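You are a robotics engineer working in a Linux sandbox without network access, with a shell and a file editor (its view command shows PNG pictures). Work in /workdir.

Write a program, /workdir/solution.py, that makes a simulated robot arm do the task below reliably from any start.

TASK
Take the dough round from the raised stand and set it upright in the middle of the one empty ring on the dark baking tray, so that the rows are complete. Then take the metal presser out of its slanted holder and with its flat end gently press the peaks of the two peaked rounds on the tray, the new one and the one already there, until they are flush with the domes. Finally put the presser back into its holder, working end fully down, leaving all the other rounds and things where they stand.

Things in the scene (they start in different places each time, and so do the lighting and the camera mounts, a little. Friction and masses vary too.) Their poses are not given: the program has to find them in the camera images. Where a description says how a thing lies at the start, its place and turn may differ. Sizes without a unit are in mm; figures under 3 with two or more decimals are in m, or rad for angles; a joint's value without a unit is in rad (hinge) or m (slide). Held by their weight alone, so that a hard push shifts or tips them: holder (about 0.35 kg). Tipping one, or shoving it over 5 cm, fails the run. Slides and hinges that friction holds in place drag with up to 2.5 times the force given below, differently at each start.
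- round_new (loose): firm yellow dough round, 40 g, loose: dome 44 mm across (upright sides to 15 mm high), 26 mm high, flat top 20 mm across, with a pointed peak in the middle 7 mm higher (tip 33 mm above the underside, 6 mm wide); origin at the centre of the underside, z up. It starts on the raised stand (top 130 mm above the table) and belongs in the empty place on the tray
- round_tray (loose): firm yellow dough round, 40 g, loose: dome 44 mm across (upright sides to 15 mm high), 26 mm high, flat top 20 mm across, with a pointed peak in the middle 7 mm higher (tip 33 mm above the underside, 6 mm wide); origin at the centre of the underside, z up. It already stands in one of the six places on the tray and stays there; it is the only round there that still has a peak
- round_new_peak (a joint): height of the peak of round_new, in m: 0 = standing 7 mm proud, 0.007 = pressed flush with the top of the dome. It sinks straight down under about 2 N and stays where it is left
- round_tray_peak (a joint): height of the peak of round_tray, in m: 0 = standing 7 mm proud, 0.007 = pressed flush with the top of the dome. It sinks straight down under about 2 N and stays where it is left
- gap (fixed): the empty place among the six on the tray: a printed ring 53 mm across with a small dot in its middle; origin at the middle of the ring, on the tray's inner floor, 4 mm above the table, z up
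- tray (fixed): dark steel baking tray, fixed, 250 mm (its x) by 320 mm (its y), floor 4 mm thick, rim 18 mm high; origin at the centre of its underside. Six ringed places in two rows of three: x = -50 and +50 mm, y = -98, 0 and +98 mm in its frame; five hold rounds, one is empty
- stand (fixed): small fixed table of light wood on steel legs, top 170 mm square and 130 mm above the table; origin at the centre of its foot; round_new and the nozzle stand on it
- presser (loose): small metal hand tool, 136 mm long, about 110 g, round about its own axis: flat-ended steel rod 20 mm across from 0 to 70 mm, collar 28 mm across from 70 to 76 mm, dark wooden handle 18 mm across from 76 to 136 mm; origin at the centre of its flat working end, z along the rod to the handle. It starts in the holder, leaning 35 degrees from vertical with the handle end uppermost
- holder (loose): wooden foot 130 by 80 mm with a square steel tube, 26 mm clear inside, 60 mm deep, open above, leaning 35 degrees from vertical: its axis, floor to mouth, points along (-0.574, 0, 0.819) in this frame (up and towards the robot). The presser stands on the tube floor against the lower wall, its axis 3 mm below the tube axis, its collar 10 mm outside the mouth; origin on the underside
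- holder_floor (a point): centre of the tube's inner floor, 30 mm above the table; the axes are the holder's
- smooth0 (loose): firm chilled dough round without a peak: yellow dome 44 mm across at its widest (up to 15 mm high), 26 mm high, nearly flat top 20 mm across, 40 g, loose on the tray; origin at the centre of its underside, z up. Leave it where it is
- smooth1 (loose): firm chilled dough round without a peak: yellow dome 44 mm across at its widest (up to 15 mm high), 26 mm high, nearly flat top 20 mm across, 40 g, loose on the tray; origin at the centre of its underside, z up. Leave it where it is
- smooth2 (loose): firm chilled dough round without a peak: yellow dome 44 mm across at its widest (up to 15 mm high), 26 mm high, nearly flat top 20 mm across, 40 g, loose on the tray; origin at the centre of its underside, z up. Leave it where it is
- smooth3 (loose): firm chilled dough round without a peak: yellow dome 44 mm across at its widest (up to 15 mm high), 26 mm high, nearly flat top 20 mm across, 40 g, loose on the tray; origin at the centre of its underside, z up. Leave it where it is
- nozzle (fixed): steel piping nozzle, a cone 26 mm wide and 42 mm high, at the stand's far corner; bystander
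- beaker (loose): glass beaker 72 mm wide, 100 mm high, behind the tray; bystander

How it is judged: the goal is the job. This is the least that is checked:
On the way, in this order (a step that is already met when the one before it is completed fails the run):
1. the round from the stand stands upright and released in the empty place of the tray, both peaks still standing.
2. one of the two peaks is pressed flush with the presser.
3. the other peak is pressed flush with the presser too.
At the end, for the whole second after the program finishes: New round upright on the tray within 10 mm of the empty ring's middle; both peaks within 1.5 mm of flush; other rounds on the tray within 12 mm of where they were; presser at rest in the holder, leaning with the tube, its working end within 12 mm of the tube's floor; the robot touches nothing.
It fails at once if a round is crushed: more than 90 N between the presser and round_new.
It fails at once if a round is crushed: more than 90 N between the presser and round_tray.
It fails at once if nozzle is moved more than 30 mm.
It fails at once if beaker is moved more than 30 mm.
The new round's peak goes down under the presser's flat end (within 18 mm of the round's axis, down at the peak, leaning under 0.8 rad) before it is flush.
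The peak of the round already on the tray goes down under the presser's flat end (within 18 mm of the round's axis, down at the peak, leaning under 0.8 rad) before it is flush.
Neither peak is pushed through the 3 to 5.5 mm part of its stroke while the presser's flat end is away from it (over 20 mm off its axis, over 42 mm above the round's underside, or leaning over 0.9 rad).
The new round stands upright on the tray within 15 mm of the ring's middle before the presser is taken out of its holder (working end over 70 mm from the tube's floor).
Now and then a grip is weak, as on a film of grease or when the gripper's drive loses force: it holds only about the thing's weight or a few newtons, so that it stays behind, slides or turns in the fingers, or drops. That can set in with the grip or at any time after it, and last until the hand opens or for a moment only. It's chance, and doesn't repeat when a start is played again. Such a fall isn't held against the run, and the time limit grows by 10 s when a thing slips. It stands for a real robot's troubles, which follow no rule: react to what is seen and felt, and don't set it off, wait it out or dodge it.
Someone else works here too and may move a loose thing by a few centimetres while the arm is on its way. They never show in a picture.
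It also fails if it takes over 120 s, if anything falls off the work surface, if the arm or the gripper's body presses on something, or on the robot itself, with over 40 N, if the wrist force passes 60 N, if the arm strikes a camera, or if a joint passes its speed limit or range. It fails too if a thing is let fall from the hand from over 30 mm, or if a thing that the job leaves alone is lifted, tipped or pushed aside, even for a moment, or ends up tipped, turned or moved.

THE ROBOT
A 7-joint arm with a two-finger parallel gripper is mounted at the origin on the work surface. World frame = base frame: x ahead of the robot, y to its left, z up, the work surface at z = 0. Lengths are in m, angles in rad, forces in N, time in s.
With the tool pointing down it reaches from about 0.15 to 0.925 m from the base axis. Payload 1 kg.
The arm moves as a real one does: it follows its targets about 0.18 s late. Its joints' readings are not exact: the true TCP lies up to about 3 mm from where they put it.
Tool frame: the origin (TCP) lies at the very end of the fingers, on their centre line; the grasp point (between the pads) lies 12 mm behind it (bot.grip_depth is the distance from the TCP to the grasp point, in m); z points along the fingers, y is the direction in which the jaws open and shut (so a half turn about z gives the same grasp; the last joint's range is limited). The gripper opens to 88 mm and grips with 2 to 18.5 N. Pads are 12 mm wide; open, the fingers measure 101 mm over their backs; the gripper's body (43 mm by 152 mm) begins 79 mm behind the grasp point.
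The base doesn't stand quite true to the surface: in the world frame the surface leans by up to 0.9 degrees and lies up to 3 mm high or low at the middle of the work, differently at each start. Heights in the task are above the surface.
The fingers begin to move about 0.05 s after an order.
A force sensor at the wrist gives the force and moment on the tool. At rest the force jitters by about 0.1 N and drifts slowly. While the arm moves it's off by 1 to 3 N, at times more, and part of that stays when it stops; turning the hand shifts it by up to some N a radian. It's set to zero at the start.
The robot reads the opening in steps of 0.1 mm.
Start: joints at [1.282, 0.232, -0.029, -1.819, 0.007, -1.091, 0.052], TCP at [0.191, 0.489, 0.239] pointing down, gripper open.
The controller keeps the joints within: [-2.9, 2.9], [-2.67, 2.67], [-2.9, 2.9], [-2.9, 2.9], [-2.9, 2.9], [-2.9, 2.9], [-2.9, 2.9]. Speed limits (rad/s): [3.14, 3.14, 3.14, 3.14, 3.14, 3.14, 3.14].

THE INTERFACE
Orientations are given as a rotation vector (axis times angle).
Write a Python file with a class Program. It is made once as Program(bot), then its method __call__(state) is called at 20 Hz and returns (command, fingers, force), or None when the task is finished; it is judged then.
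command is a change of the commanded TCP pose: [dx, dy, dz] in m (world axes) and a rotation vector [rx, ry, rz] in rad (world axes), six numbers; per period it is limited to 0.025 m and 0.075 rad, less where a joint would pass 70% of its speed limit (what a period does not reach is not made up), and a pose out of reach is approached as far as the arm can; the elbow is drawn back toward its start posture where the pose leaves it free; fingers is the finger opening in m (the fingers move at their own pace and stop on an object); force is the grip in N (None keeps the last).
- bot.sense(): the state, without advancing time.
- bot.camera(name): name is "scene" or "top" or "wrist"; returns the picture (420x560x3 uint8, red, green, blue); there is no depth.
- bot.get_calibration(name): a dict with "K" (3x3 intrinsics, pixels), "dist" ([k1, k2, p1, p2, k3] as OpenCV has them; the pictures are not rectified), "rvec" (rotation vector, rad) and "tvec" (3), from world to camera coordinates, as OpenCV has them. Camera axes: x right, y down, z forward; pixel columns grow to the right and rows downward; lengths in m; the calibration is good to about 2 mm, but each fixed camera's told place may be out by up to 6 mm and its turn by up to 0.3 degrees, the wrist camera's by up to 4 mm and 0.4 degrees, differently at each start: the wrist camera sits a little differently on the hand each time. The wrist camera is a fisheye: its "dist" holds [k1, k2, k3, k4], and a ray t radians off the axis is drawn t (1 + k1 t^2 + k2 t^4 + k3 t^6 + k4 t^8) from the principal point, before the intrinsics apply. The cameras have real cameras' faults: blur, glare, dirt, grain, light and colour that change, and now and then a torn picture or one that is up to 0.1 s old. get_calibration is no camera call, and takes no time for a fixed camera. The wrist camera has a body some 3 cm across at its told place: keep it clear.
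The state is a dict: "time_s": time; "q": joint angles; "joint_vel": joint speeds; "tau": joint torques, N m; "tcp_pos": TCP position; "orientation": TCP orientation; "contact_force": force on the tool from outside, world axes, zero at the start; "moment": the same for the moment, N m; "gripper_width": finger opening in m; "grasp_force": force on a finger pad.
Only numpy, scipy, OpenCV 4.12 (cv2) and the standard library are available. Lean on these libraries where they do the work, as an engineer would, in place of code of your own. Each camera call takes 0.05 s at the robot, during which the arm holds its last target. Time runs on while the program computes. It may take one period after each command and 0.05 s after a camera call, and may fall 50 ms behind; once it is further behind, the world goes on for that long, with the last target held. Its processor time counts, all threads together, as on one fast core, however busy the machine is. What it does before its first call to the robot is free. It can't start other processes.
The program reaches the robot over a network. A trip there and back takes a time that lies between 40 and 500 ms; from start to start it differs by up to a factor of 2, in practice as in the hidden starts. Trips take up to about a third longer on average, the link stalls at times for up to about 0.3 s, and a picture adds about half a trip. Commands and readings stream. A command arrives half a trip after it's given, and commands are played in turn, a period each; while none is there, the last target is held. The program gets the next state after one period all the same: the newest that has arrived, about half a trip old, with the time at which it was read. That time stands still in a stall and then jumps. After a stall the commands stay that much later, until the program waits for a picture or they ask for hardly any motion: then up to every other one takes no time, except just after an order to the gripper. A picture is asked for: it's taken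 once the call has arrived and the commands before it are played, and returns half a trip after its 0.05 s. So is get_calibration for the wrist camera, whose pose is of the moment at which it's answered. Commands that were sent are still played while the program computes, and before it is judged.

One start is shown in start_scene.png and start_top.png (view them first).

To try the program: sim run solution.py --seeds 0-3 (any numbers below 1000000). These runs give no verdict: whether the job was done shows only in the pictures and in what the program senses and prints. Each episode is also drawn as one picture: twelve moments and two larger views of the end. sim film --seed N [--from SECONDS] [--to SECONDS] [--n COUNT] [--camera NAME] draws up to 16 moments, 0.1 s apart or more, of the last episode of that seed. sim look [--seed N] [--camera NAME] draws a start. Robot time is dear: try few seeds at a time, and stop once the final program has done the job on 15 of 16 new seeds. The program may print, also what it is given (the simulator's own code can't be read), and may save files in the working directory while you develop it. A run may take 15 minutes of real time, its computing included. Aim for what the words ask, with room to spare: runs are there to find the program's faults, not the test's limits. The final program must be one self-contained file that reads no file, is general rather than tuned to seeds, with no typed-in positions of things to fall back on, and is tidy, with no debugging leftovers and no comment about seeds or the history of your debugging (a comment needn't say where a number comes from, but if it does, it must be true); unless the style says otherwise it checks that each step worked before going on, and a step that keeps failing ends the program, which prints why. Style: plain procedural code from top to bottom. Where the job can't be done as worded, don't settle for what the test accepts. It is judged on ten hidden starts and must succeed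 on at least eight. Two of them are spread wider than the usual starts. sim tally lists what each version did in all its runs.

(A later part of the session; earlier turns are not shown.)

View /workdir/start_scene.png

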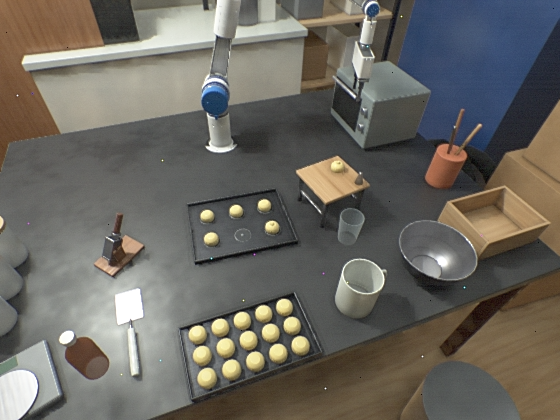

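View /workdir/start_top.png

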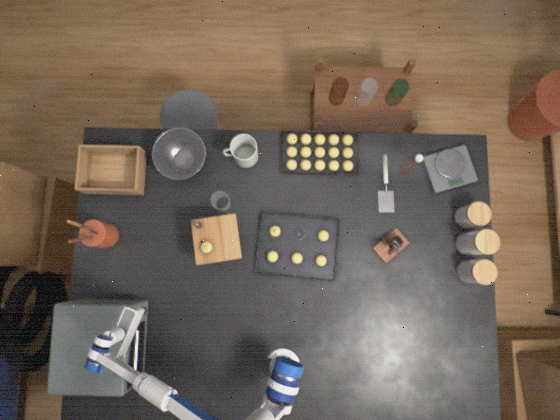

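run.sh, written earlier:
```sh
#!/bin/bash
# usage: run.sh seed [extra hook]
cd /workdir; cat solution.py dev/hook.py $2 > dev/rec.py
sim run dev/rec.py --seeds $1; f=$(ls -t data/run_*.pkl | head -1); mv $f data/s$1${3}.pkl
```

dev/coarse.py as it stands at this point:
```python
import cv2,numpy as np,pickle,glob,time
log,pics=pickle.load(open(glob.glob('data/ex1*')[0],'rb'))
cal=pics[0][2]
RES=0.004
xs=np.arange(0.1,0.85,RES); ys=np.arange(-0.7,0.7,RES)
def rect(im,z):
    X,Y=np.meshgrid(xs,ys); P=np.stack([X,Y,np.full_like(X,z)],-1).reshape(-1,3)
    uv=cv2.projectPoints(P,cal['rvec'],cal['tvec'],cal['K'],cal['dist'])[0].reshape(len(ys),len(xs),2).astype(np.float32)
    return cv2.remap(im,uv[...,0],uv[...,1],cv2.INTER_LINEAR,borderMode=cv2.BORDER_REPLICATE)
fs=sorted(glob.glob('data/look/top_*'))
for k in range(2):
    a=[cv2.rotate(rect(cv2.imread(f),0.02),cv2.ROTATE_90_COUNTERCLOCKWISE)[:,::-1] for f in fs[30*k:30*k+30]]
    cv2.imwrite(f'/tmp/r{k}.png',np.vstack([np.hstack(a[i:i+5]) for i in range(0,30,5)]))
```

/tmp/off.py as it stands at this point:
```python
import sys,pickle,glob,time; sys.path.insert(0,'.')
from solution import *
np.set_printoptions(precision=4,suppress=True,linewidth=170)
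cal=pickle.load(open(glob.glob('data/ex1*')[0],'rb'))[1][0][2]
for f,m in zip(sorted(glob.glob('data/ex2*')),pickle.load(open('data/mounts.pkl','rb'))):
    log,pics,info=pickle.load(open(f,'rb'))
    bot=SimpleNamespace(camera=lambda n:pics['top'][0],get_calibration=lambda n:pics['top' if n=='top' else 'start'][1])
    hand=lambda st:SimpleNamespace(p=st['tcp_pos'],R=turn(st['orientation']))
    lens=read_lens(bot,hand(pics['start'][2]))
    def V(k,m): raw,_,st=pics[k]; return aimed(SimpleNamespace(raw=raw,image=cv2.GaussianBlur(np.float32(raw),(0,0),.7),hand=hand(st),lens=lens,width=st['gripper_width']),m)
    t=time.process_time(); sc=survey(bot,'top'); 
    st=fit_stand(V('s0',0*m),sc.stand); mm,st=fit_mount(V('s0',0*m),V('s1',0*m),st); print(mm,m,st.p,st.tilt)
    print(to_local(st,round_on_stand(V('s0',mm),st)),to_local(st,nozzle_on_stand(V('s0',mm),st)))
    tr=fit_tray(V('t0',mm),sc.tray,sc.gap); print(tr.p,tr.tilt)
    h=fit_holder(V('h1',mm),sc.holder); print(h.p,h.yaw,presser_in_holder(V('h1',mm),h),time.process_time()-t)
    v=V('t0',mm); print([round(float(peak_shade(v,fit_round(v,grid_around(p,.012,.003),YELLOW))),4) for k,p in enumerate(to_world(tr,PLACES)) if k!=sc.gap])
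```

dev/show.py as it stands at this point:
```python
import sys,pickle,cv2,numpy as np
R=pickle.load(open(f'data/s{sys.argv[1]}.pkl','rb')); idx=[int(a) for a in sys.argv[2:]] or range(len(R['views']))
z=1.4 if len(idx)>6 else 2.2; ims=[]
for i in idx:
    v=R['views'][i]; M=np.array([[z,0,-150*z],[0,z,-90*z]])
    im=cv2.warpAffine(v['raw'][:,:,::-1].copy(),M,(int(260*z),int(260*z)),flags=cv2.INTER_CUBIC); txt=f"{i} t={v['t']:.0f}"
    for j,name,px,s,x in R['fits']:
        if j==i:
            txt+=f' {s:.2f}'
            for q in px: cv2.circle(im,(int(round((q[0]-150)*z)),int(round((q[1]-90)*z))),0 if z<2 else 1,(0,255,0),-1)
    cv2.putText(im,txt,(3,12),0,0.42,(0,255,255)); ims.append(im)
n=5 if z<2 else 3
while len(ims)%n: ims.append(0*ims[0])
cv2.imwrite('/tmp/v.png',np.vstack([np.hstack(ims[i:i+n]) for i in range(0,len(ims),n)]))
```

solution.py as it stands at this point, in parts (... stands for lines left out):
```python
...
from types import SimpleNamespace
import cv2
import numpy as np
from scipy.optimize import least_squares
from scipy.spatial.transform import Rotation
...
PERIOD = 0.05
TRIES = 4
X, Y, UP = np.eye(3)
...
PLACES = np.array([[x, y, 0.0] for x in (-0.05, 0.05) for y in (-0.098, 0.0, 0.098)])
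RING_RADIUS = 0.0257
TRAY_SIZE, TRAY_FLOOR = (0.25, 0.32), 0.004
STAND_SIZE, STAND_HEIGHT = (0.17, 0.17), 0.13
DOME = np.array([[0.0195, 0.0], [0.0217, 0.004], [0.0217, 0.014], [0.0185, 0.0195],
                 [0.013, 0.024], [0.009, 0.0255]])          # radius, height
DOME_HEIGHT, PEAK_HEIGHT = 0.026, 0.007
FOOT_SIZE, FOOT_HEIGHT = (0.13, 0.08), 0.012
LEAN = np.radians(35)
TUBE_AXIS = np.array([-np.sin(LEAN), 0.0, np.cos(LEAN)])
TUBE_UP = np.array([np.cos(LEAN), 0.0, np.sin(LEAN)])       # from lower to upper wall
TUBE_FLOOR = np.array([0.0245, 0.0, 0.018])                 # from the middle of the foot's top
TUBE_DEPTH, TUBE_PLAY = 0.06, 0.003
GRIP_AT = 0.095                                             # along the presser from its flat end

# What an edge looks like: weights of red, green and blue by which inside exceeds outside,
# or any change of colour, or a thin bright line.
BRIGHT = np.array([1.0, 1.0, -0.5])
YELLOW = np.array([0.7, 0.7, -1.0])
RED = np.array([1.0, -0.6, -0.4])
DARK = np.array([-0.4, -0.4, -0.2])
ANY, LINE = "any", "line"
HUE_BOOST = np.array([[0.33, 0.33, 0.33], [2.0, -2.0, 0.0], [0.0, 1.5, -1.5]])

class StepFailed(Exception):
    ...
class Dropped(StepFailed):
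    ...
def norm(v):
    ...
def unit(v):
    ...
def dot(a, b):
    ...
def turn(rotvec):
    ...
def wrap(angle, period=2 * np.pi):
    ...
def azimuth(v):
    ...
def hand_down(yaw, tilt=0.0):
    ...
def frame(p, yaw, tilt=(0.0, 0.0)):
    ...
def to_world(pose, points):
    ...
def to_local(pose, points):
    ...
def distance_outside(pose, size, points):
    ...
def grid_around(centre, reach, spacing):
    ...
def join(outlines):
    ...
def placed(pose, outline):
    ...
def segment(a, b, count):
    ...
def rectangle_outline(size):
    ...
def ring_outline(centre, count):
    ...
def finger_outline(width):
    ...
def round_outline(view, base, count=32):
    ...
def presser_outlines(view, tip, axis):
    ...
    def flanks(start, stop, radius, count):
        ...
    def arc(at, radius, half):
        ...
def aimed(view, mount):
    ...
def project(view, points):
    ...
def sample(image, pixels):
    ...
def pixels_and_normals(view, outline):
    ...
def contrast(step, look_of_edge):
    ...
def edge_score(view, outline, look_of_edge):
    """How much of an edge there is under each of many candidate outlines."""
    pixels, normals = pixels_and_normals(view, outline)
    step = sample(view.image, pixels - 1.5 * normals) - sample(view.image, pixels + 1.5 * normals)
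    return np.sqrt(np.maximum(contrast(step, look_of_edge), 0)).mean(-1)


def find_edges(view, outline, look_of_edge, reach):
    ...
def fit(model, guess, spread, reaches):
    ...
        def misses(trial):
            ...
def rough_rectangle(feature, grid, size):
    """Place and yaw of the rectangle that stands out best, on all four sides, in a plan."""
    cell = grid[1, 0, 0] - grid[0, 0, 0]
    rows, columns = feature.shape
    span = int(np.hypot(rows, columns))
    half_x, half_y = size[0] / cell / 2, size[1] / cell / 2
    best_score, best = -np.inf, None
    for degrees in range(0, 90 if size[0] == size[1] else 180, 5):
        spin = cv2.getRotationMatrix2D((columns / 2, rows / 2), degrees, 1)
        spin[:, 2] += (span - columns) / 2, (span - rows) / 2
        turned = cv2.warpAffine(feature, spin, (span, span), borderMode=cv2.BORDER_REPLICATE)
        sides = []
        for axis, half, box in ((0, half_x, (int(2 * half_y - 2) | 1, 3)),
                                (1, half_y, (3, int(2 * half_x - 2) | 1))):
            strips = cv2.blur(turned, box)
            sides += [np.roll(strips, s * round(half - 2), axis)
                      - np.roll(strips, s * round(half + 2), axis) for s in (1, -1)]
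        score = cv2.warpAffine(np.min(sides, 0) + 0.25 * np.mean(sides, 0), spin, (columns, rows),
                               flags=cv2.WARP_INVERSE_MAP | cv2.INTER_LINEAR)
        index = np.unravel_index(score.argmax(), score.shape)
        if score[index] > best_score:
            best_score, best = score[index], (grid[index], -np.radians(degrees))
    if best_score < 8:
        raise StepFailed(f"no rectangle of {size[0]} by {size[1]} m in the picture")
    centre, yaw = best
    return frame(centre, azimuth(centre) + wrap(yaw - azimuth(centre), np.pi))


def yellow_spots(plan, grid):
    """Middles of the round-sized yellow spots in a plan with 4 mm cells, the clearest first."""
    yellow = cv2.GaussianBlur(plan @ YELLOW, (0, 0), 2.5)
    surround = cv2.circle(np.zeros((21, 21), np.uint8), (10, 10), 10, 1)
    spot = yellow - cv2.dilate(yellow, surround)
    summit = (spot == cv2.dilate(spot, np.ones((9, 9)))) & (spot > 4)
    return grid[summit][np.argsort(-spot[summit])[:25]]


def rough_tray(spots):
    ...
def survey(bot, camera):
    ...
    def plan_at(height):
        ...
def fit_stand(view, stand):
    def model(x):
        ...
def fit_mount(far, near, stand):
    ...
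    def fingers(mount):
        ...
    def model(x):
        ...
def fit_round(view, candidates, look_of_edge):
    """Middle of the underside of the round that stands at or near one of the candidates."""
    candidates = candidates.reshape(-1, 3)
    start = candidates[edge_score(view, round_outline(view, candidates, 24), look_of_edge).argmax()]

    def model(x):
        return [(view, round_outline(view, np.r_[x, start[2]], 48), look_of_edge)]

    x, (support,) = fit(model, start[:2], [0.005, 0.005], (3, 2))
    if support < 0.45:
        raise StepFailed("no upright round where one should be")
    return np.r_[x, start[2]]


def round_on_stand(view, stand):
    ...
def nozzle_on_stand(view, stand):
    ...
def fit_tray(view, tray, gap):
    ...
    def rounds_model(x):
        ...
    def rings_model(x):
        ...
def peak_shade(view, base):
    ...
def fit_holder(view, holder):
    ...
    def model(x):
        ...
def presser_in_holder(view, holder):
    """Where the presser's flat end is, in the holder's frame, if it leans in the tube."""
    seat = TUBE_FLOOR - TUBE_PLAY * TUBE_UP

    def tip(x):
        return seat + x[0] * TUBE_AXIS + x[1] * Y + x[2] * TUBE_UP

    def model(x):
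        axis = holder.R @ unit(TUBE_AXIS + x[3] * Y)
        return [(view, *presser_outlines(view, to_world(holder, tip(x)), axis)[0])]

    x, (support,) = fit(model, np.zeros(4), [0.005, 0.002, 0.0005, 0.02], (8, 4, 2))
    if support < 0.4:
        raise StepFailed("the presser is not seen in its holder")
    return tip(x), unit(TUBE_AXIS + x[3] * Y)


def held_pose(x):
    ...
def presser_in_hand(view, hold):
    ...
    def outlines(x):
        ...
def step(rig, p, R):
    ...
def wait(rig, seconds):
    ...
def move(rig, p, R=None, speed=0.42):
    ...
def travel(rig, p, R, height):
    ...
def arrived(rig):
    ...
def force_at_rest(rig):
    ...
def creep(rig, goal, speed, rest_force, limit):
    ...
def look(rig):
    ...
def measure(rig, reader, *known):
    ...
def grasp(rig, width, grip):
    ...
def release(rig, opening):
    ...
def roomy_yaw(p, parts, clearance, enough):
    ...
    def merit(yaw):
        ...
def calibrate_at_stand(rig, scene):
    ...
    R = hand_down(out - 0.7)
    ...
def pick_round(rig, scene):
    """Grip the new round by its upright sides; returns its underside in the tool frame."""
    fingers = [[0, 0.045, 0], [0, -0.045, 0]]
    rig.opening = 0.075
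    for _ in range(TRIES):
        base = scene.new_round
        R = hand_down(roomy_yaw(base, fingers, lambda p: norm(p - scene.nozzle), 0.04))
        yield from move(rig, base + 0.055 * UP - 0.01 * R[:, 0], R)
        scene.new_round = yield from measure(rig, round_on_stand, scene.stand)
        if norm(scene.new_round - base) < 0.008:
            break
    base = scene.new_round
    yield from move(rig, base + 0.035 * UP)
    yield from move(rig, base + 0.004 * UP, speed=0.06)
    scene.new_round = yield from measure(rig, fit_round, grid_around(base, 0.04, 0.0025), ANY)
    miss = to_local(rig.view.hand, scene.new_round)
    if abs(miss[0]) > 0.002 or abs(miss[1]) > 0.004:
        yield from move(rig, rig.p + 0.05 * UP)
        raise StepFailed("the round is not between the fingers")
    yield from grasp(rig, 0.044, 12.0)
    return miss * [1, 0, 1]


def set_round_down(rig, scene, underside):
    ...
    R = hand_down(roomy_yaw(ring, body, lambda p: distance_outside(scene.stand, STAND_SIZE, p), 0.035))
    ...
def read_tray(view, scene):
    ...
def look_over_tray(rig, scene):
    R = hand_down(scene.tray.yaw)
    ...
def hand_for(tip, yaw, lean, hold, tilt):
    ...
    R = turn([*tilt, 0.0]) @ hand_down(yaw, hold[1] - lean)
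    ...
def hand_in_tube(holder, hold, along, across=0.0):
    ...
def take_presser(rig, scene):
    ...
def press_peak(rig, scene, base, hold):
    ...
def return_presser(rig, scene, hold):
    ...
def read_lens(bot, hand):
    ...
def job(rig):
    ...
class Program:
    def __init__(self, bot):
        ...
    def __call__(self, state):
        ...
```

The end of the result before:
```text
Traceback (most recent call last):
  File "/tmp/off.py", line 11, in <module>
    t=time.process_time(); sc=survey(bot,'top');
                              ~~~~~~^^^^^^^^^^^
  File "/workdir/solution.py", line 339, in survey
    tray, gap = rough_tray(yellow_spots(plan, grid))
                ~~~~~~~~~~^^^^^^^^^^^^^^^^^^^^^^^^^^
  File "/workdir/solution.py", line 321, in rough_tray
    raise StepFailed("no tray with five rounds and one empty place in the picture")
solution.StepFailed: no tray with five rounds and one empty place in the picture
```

```bash
cd /workdir; cat > /tmp/d.py <<'E'
import cv2,numpy as np
a=np.random.rand(30,30); print((a==cv2.dilate(a,np.ones((9,9)))).sum(), (np.float32(a)==cv2.dilate(np.float32(a),np.ones((9,9)))).sum())
import sys,pickle,glob; sys.path.insert(0,'.')
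import solution as S
log,pics,info=pickle.load(open(sorted(glob.glob('data/ex2*'))[0],'rb'))
o=S.rough_tray
S.rough_tray=lambda s:(print(s,info[0]),o(s))[1]
S.survey(S.SimpleNamespace(camera=lambda n:pics['top'][0],get_calibration=lambda n:pics['top'][1]),'top')
E
python3 /tmp/d.py
```

```text
15 15
[[ 0.51  -0.156  0.012]
 [ 0.414 -0.164  0.012]
 [ 0.406 -0.064  0.012]
 [ 0.502 -0.056  0.012]
 [ 0.398  0.032  0.012]
 [ 0.814 -0.248  0.012]
 [ 0.814 -0.004  0.012]
 [ 0.818 -0.128  0.012]
 [ 0.818 -0.068  0.012]
 [ 0.818 -0.184  0.012]
 [ 0.406  0.368  0.012]
 [ 0.414  0.492  0.012]
 [ 0.47  -0.432  0.012]
 [ 0.774  0.244  0.012]
 [ 0.842  0.432  0.012]
 [ 0.714  0.224  0.012]
 [ 0.826  0.656  0.012]
 [ 0.81  -0.508  0.012]
 [ 0.178  0.6    0.012]
 [ 0.63  -0.428  0.012]
 [ 0.486  0.04   0.012]
 [ 0.758  0.656  0.012]] (np.float64(0.0023185355170427203), array([ 0.45499283, -0.06134356]), np.float64(0.07058247556521541), np.int64(5))
Traceback (most recent call last):
  File "/tmp/d.py", line 8, in <module>
    S.survey(S.SimpleNamespace(camera=lambda n:pics['top'][0],get_calibration=lambda n:pics['top'][1]),'top')
    ~~~~~~~~^^^^^^^^^^^^^^^^^^^^^^^^^^^^^^^^^^^^^^^^^^^^^^^^^^^^^^^^^^^^^^^^^^^^^^^^^^^^^^^^^^^^^^^^^^^^^^^^^
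  File "/workdir/solution.py", line 339, in survey
    tray, gap = rough_tray(yellow_spots(plan, grid))
                ~~~~~~~~~~^^^^^^^^^^^^^^^^^^^^^^^^^^
  File "/tmp/d.py", line 7, in <lambda>
    S.rough_tray=lambda s:(print(s,info[0]),o(s))[1]
                                            ~^^^
  File "/workdir/solution.py", line 321, in rough_tray
    raise StepFailed("no tray with five rounds and one empty place in the picture")
solution.StepFailed: no tray with five rounds and one empty place in the picture
```

```bash
cd /workdir; python3 - <<'E'
s=open('solution.py').read()
s=s.replace('''& (spot > 4)
    return grid[summit][np.argsort(-spot[summit])[:25]]''','''& (spot > max(5, 0.18 * spot.max()))
    return grid[summit][np.argsort(-spot[summit])[:30]]''')
open('solution.py','w').write(s)
E
cat > dev/t_coarse2.py <<'E'
import sys,pickle,glob; sys.path[:0]=['.','dev']
import solution as S, base, cv2, numpy as np
cal=pickle.load(open(glob.glob('data/ex1*')[0],'rb'))[1][0][2]
bad=0
for f in sorted(glob.glob('data/look/top_*')):
    im=cv2.imread(f)[:,:,::-1].copy(); t,h,s=base.survey(im,cal)
    try: sc=S.survey(S.SimpleNamespace(camera=lambda n:im,get_calibration=lambda n:cal),'top')
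    except S.StepFailed as e: print(f,e); continue
    g=t[1]+base.rot_z(t[2])[:2,:2]@base.PLACES[t[3]]
    e=[S.norm(S.to_world(sc.tray,S.PLACES[sc.gap])[:2]-g),S.norm(sc.holder.p[:2]-h[1]),S.norm(sc.stand.p[:2]-s[1])]
    if max(e)>0.009: print(f,e)
print('done')
E
python3 dev/t_coarse2.py; python3 /tmp/off.py
```

```text
data/look/top_132.png [np.float64(0.002666666733605137), np.float64(0.004472135954999683), np.float64(0.35573585706251226)]
done
[ 0.0023 -0.0013  0.0009 -0.0003 -0.0016  0.0009] [ 0.0023 -0.0015  0.0006 -0.0015  0.0022 -0.0001] [0.3801 0.371  0.1255] [-0.0006 -0.0025]
Traceback (most recent call last):
  File "/tmp/off.py", line 13, in <module>
    print(to_local(st,round_on_stand(V('s0',mm),st)),to_local(st,nozzle_on_stand(V('s0',mm),st)))
                      ~~~~~~~~~~~~~~^^^^^^^^^^^^^^^
  File "/workdir/solution.py", line 391, in round_on_stand
    return fit_round(view, spots, ANY)
  File "/workdir/solution.py", line 385, in fit_round
    raise StepFailed("no upright round where one should be")
solution.StepFailed: no upright round where one should be
```

```bash
cd /workdir; cat > dev/offlib.py <<'E'
import sys,pickle,glob,time; sys.path.insert(0,'.')
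import solution as S
from solution import *
np.set_printoptions(precision=4,suppress=True,linewidth=170)
def ex2():
    for f,m in zip(sorted(glob.glob('data/ex2*')),pickle.load(open('data/mounts.pkl','rb'))):
        log,pics,info=pickle.load(open(f,'rb'))
        bot=SimpleNamespace(camera=lambda n:pics['top'][0],get_calibration=lambda n:pics['top' if n=='top' else 'start'][1])
        hand=lambda st:SimpleNamespace(p=st['tcp_pos'],R=turn(st['orientation']))
        lens=read_lens(bot,hand(pics['start'][2]))
        def V(k,m=m): raw,_,st=pics[k]; return aimed(SimpleNamespace(raw=raw,image=cv2.GaussianBlur(np.float32(raw),(0,0),.7),hand=hand(st),lens=lens,width=st['gripper_width']),m)
        yield bot,V,m,info
def crop(v,c,r,z,P=None):
    M=np.array([[z,0,-(c[0]-r)*z],[0,z,-(c[1]-r)*z]],float)
    im=cv2.warpAffine(v.raw[:,:,::-1].copy(),M,(int(2*r*z),int(2*r*z)),flags=cv2.INTER_CUBIC)
    if P is not None:
        for q in project(v,P): cv2.circle(im,(int(round((q[0]-c[0]+r)*z)),int(round((q[1]-c[1]+r)*z))),1,(0,255,0),-1)
    return im
E
cat > /tmp/d.py <<'E'
import sys; sys.path.insert(0,'dev')
from offlib import *
ims=[]
for bot,V,m,info in ex2():
    v=V('s0'); st=fit_stand(v,frame([*info[2][1],.13],info[2][2]))
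    c=to_world(st, grid_around(np.zeros(3), .08, 0.0025)).reshape(-1,3)
    sc=edge_score(v,round_outline(v,c,24),ANY); p=c[sc.argmax()]
    x,s=fit(lambda x:[(v,round_outline(v,np.r_[x,p[2]],48),ANY)],p[:2],[.005]*2,(3,2)); print(s,sc.max(),np.median(sc),st.p)
    ims.append(np.vstack([crop(v,project(v,st.p),90,2.5,round_outline(v,np.r_[x,p[2]],48)[0]),crop(v,project(v,p+.01*UP),30,7.5,round_outline(v,np.r_[x,p[2]],48)[0])]))
cv2.imwrite('/tmp/v.png',np.hstack(ims))
E
python3 /tmp/d.py
```

View /tmp/v.png

```text
[np.float64(0.4583333333333333)] 5.987581694484651 2.9326935532973444 [0.3811 0.3714 0.125 ]
[np.float64(0.8125)] 6.309420115900314 2.714880023473237 [0.5063 0.4257 0.1264]
[np.float64(0.3541666666666667)] 5.631247603831512 2.549756173348332 [0.5123 0.3118 0.1263]
[np.float64(0.4583333333333333)] 6.210111740732347 2.7378517498094923 [0.568  0.3472 0.1313]
```

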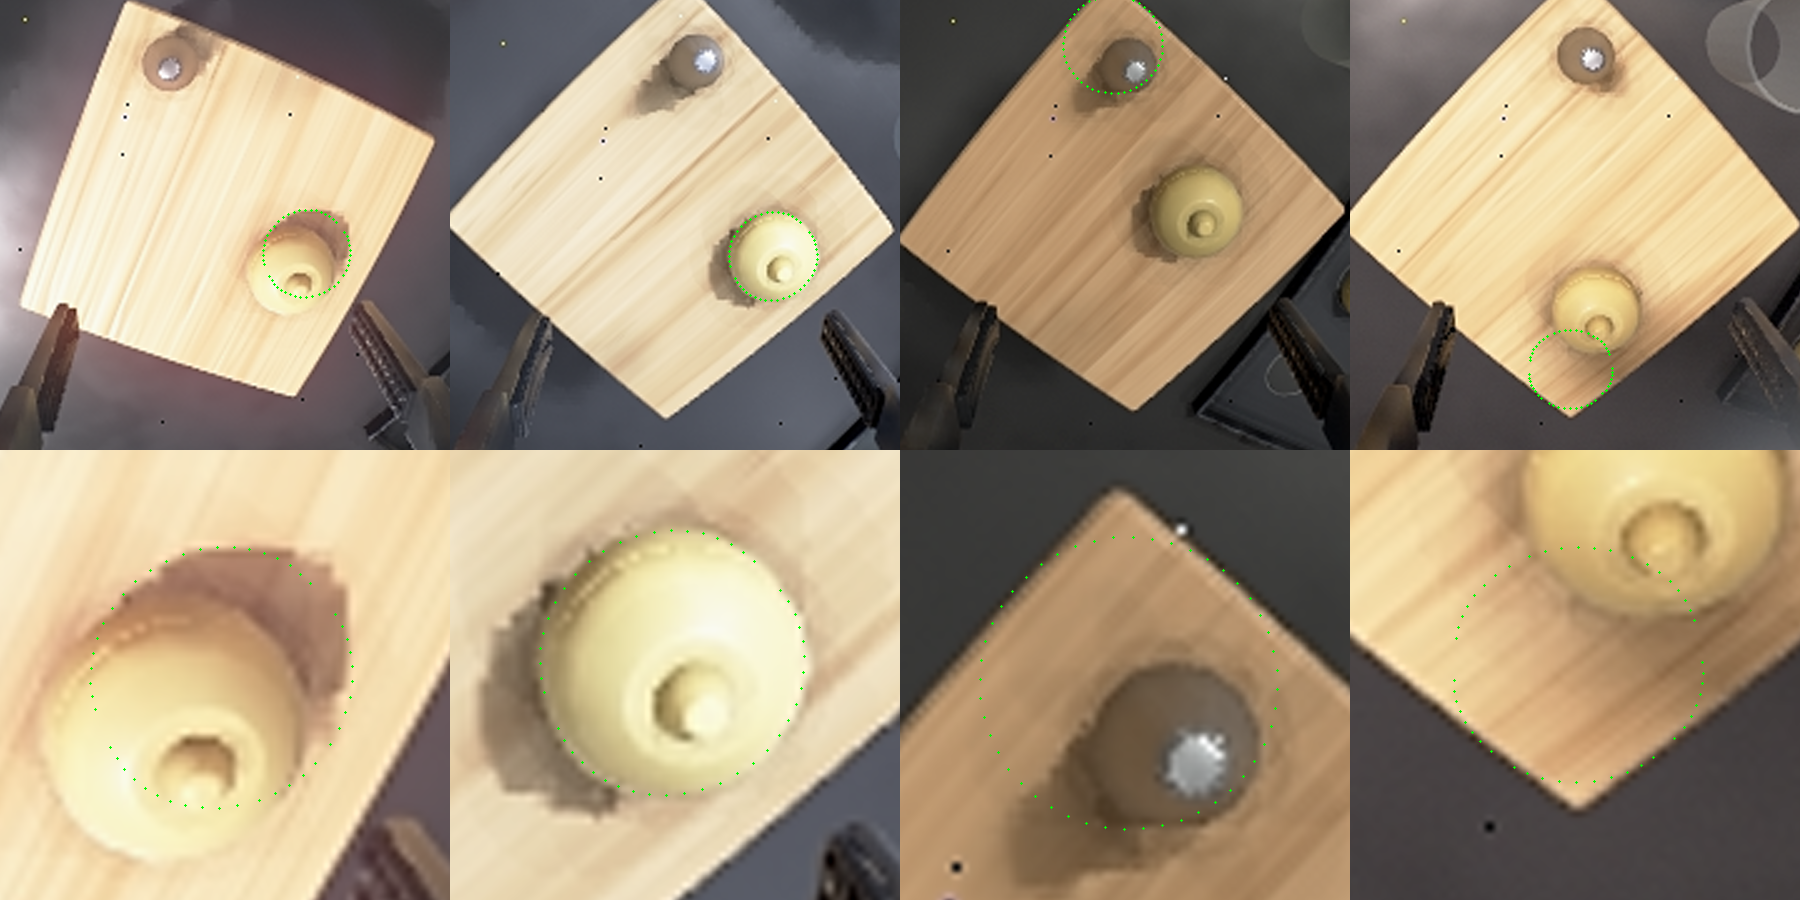

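```bash
cd /workdir; cat > /tmp/d.py <<'E'
import sys; sys.path.insert(0,'dev')
from offlib import *
ims=[]; H=np.array([-1,2,-1.])
L=[]
for bot,V,m,info in ex2():
    v=V('s0'); L.append((v,fit_stand(v,frame([*info[2][1],.13],info[2][2]))))
pics=pickle.load(open(glob.glob('data/ex1*')[0],'rb'))[1]
sc=survey(SimpleNamespace(camera=lambda n:pics[0][1],get_calibration=lambda n:pics[0][2]),'top')
_,raw,_,st=pics[3]
v=aimed(SimpleNamespace(raw=raw,image=cv2.GaussianBlur(np.float32(raw),(0,0),.7),hand=SimpleNamespace(p=st['tcp_pos'],R=turn(st['orientation'])),lens=v.lens),np.zeros(6))
L.append((v,fit_stand(v,sc.stand)))
for v,st in L:
    c=to_world(st, grid_around(np.zeros(3), .08, 0.0025)).reshape(-1,3)
    sc=edge_score(v,round_outline(v,c,24),H); p=c[sc.argmax()]
    x,s=fit(lambda x:[(v,round_outline(v,np.r_[x,p[2]],48),H)],p[:2],[.005]*2,(3,2)); print(s,sc.max(),sc[norm(c-p)>.01].max(),np.median(sc),st.p)
    w=SimpleNamespace(**vars(v)); w.raw=np.repeat(np.clip(v.image@H*2+80,0,255).astype(np.uint8)[...,None],3,2)
    ims.append(np.vstack([crop(w,project(v,st.p),90,2,round_outline(v,np.r_[x,p[2]],48)[0]),crop(v,project(v,p+.01*UP),30,6,round_outline(v,np.r_[x,p[2]],48)[0])]))
cv2.imwrite('/tmp/v.png',np.hstack(ims))
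E
python3 /tmp/d.py
```

View /tmp/v.png

```text
[np.float64(0.75)] 3.5861657256268664 2.8445591057358413 0.6093713721171774 [0.3811 0.3714 0.125 ]
[np.float64(0.8958333333333334)] 4.171558536529688 2.295130467215617 0.6336880673197023 [0.5063 0.4257 0.1264]
[np.float64(0.8958333333333334)] 4.218603452223776 1.7642341447996903 0.39709565587860335 [0.5123 0.3118 0.1263]
[np.float64(0.6458333333333334)] 4.111555962531541 2.3195003520720743 0.6707718732654689 [0.568  0.3472 0.1313]
[np.float64(1.0)] 3.0834164251861167 2.112593273870069 0.7338646391031406 [0.5096 0.229  0.135 ]
```

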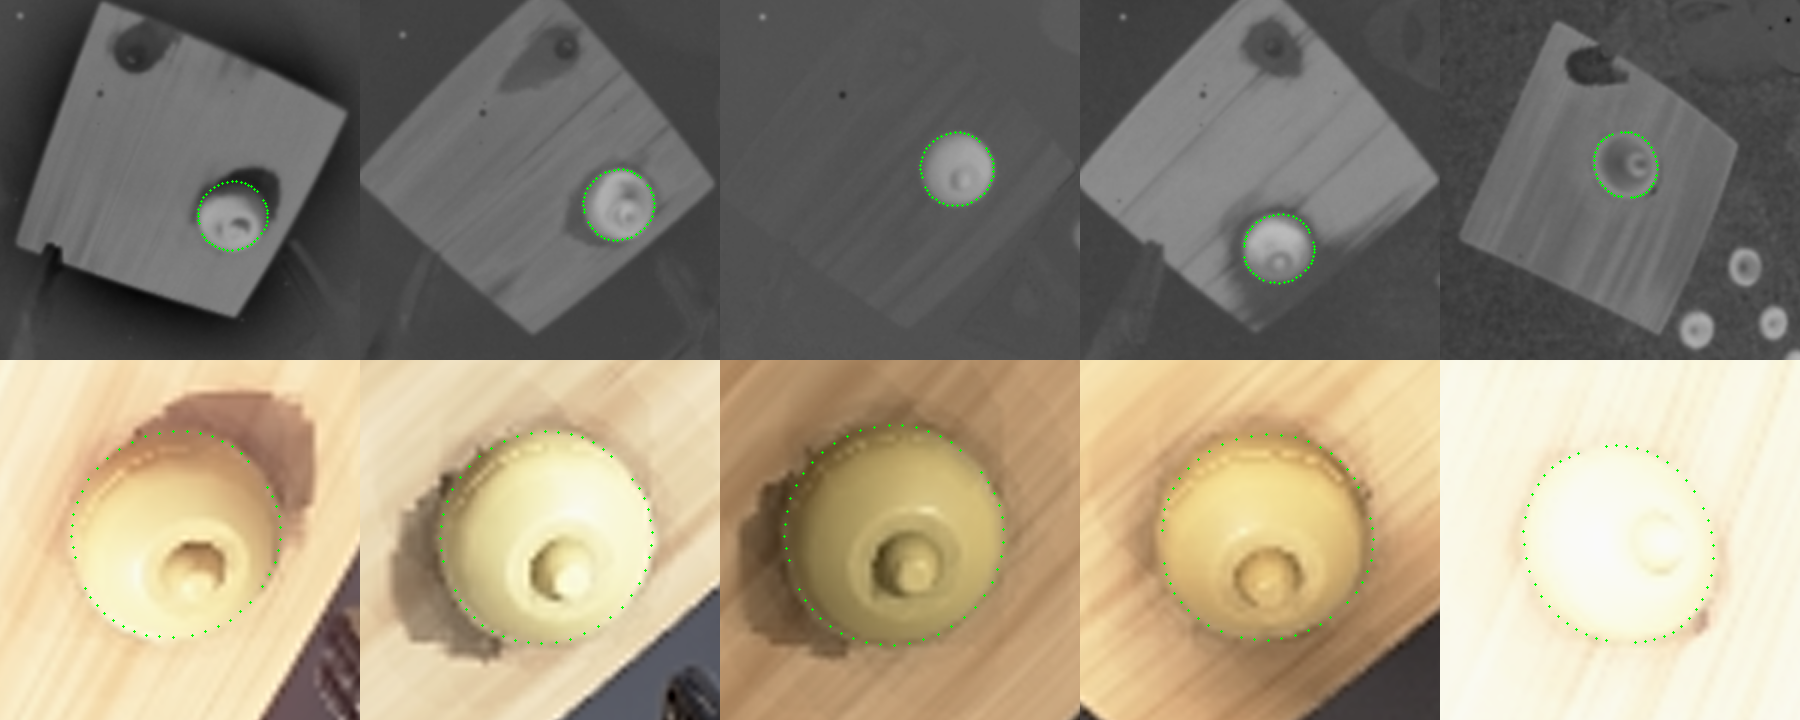

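```bash
cd /workdir; python3 - <<'E'
s=open('solution.py').read()
s=s.replace('''RED = np''','''DOUGH = np.array([-1.0, 2.0, -1.0])                         # yellower than light wood
RED = np''',1)
s=s.replace("return np.sqrt(np.maximum(contrast(step, look_of_edge), 0)).mean(-1)","return np.arctan(contrast(step, look_of_edge) / 8).mean(-1)")
s=s.replace("spots, ANY)","spots, DOUGH)").replace("0.0025), ANY)","0.0025), DOUGH)").replace("[0.005, 0.005], (3, 2))","[0.005, 0.005], (4, 2))").replace("support < 0.45","support < 0.4")
s=s.replace("np.min(sides, 0) + 0.25 * np.mean(sides, 0), spin","np.min(sides, 0) + np.mean(sides, 0), spin").replace("best_score < 8","best_score < 12")
s=s.replace("BRIGHT = np.array([1.0, 1.0, -0.5])","BRIGHT = np.array([1.0, 1.0, -1.0])")
open('solution.py','w').write(s)
E
python3 dev/t_coarse2.py; python3 /tmp/off.py && dev/run.sh 0
```

```text
data/look/top_132.png [np.float64(0.002666666733605137), np.float64(0.004472135954999683), np.float64(0.35573585706251226)]
done
[ 0.0022 -0.0014  0.0008 -0.0005 -0.0012  0.001 ] [ 0.0023 -0.0015  0.0006 -0.0015  0.0022 -0.0001] [0.3802 0.3711 0.1256] [-0.0005 -0.0025]
[-0.0389  0.007   0.    ] [ 0.06 -0.06 -0.  ]
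[ 0.4542 -0.0757  0.0017] [-0.0004 -0.001 ]
[ 0.4968 -0.4792  0.0071] -0.40582147799822416 (array([ 0.0218, -0.0003,  0.0164]), array([-0.5736, -0.0014,  0.8192])) 0.5502546159999999
[0.0016, 0.0002, 0.0006, 0.0914, 0.0004]
[ 0.001   0.0009 -0.0036  0.0019 -0.0092 -0.0022] [ 0.0006 -0.0016 -0.0022 -0.011  -0.0072 -0.0001] [0.5055 0.4261 0.1278] [-0.0016  0.0045]
[ 0.0265 -0.0435 -0.    ] [0.06 0.06 0.  ]
[ 0.4674 -0.0276  0.0056] [0.0001 0.0026]
[ 0.5971 -0.2745  0.0116] -0.18468197412044557 (array([ 0.0223, -0.    ,  0.0157]), array([-0.5736,  0.0005,  0.8192])) 0.614875812
[0.0768, 0.0002, 0.0005, 0.0002, 0.0002]
[ 0.0034  0.0019 -0.0008  0.0006 -0.0088  0.0008] [ 0.0031 -0.0015  0.0002 -0.0155 -0.0061 -0.0005] [0.5113 0.3125 0.1277] [ 0.0032 -0.0005]
[ 0.0301 -0.0186 -0.    ] [ 0.06  0.06 -0.  ]
[ 0.4884 -0.0235  0.0026] [ 0.0031 -0.0008]
[ 0.4397 -0.3229  0.0075] -0.23171877633318488 (array([ 0.0219, -0.0005,  0.0163]), array([-0.5736, -0.0048,  0.8191])) 0.6346415840000001
[0.0018, 0.0002, 0.0013, 0.0003, 0.1152]
[ 0.001  -0.0004  0.0021  0.004  -0.004   0.0005] [-0.0004 -0.0018  0.0011 -0.0056  0.0059 -0.0001] [0.5661 0.3478 0.1314] [-0.0011 -0.0015]
[-0.0212 -0.0387 -0.    ] [0.06 0.06 0.  ]
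[ 0.6017 -0.0256  0.0088] [ 0.0003 -0.0012]
[ 0.4722 -0.3081  0.0137] -0.5266057379845758 (array([ 0.0218, -0.0006,  0.0164]), array([-0.5736, -0.0042,  0.8191])) 0.496280225
[0.0002, 0.0003, 0.0001, 0.1398, 0.0004]
seed 0: ran (65.16 s, 0.51 s of it while the program computed)
  peaks (forces smoothed over 0.04 s; joint_speed as a share of its limit): {'wrist_N': 10.92, 'joint_speed': 0.36}
  printed:
    mount [ 0.0027 -0.0018  0.002  -0.0078  0.0021 -0.0008] [0.5127 0.23   0.1332] [0.0036 0.0054] [ 0.0049 -0.007  -0.    ]
    inhand [0.0003 0.     0.0045] [0.     0.     0.0045]
    touch [ 0.0001 -0.0001 -0.0022]
    tray [ 0.5293 -0.0951  0.0063] [0.0012 0.0001]
    placed [ 0.0013 -0.0008  0.    ] [0.0264 0.0484 0.     0.     0.0001 0.    ]
    holder [-0.0002  0.0006 -0.0012] -0.00015910280243869312 (array([ 0.0224, -0.0005,  0.0157]), array([-0.5736, -0.0038,  0.8191]))
    hold [ 0.0018 -0.0003 -0.0005]
    round [0.0002 0.0002 0.    ] 0.052425094 hold [ 0.002  -0.0054 -0.0004]
    press True [ 0.     -0.0001  0.0016] 42.275
    after 0.0036414904 hold [ 0.002  -0.0051 -0.0005]
    round [ 0.0005 -0.0002  0.    ] 0.05783374 hold [ 0.0019 -0.0041 -0.0005]
    press True [ 0.0002 -0.0001  0.0009] 50.5833
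    after 0.0028331748 hold [ 0.0019 -0.005  -0.0004]
    holder [ 0.0002 -0.0003  0.0017] 0.0018192083422290395 hold [ 0.0016 -0.0059 -0.0005]
    holder [ 0.     -0.0002 -0.0008] -0.0016614492461286545 hold [ 0.0017 -0.004  -0.0005]
    end [-0.     -0.0001  0.0004] (array([ 0.0218, -0.0002,  0.0165]), array([-0.5736, -0.0033,  0.8191])) [0.022  0.     0.0163]
seed 0 drawn, picture: /workdir/pics/film_6_0.png
1 run
```

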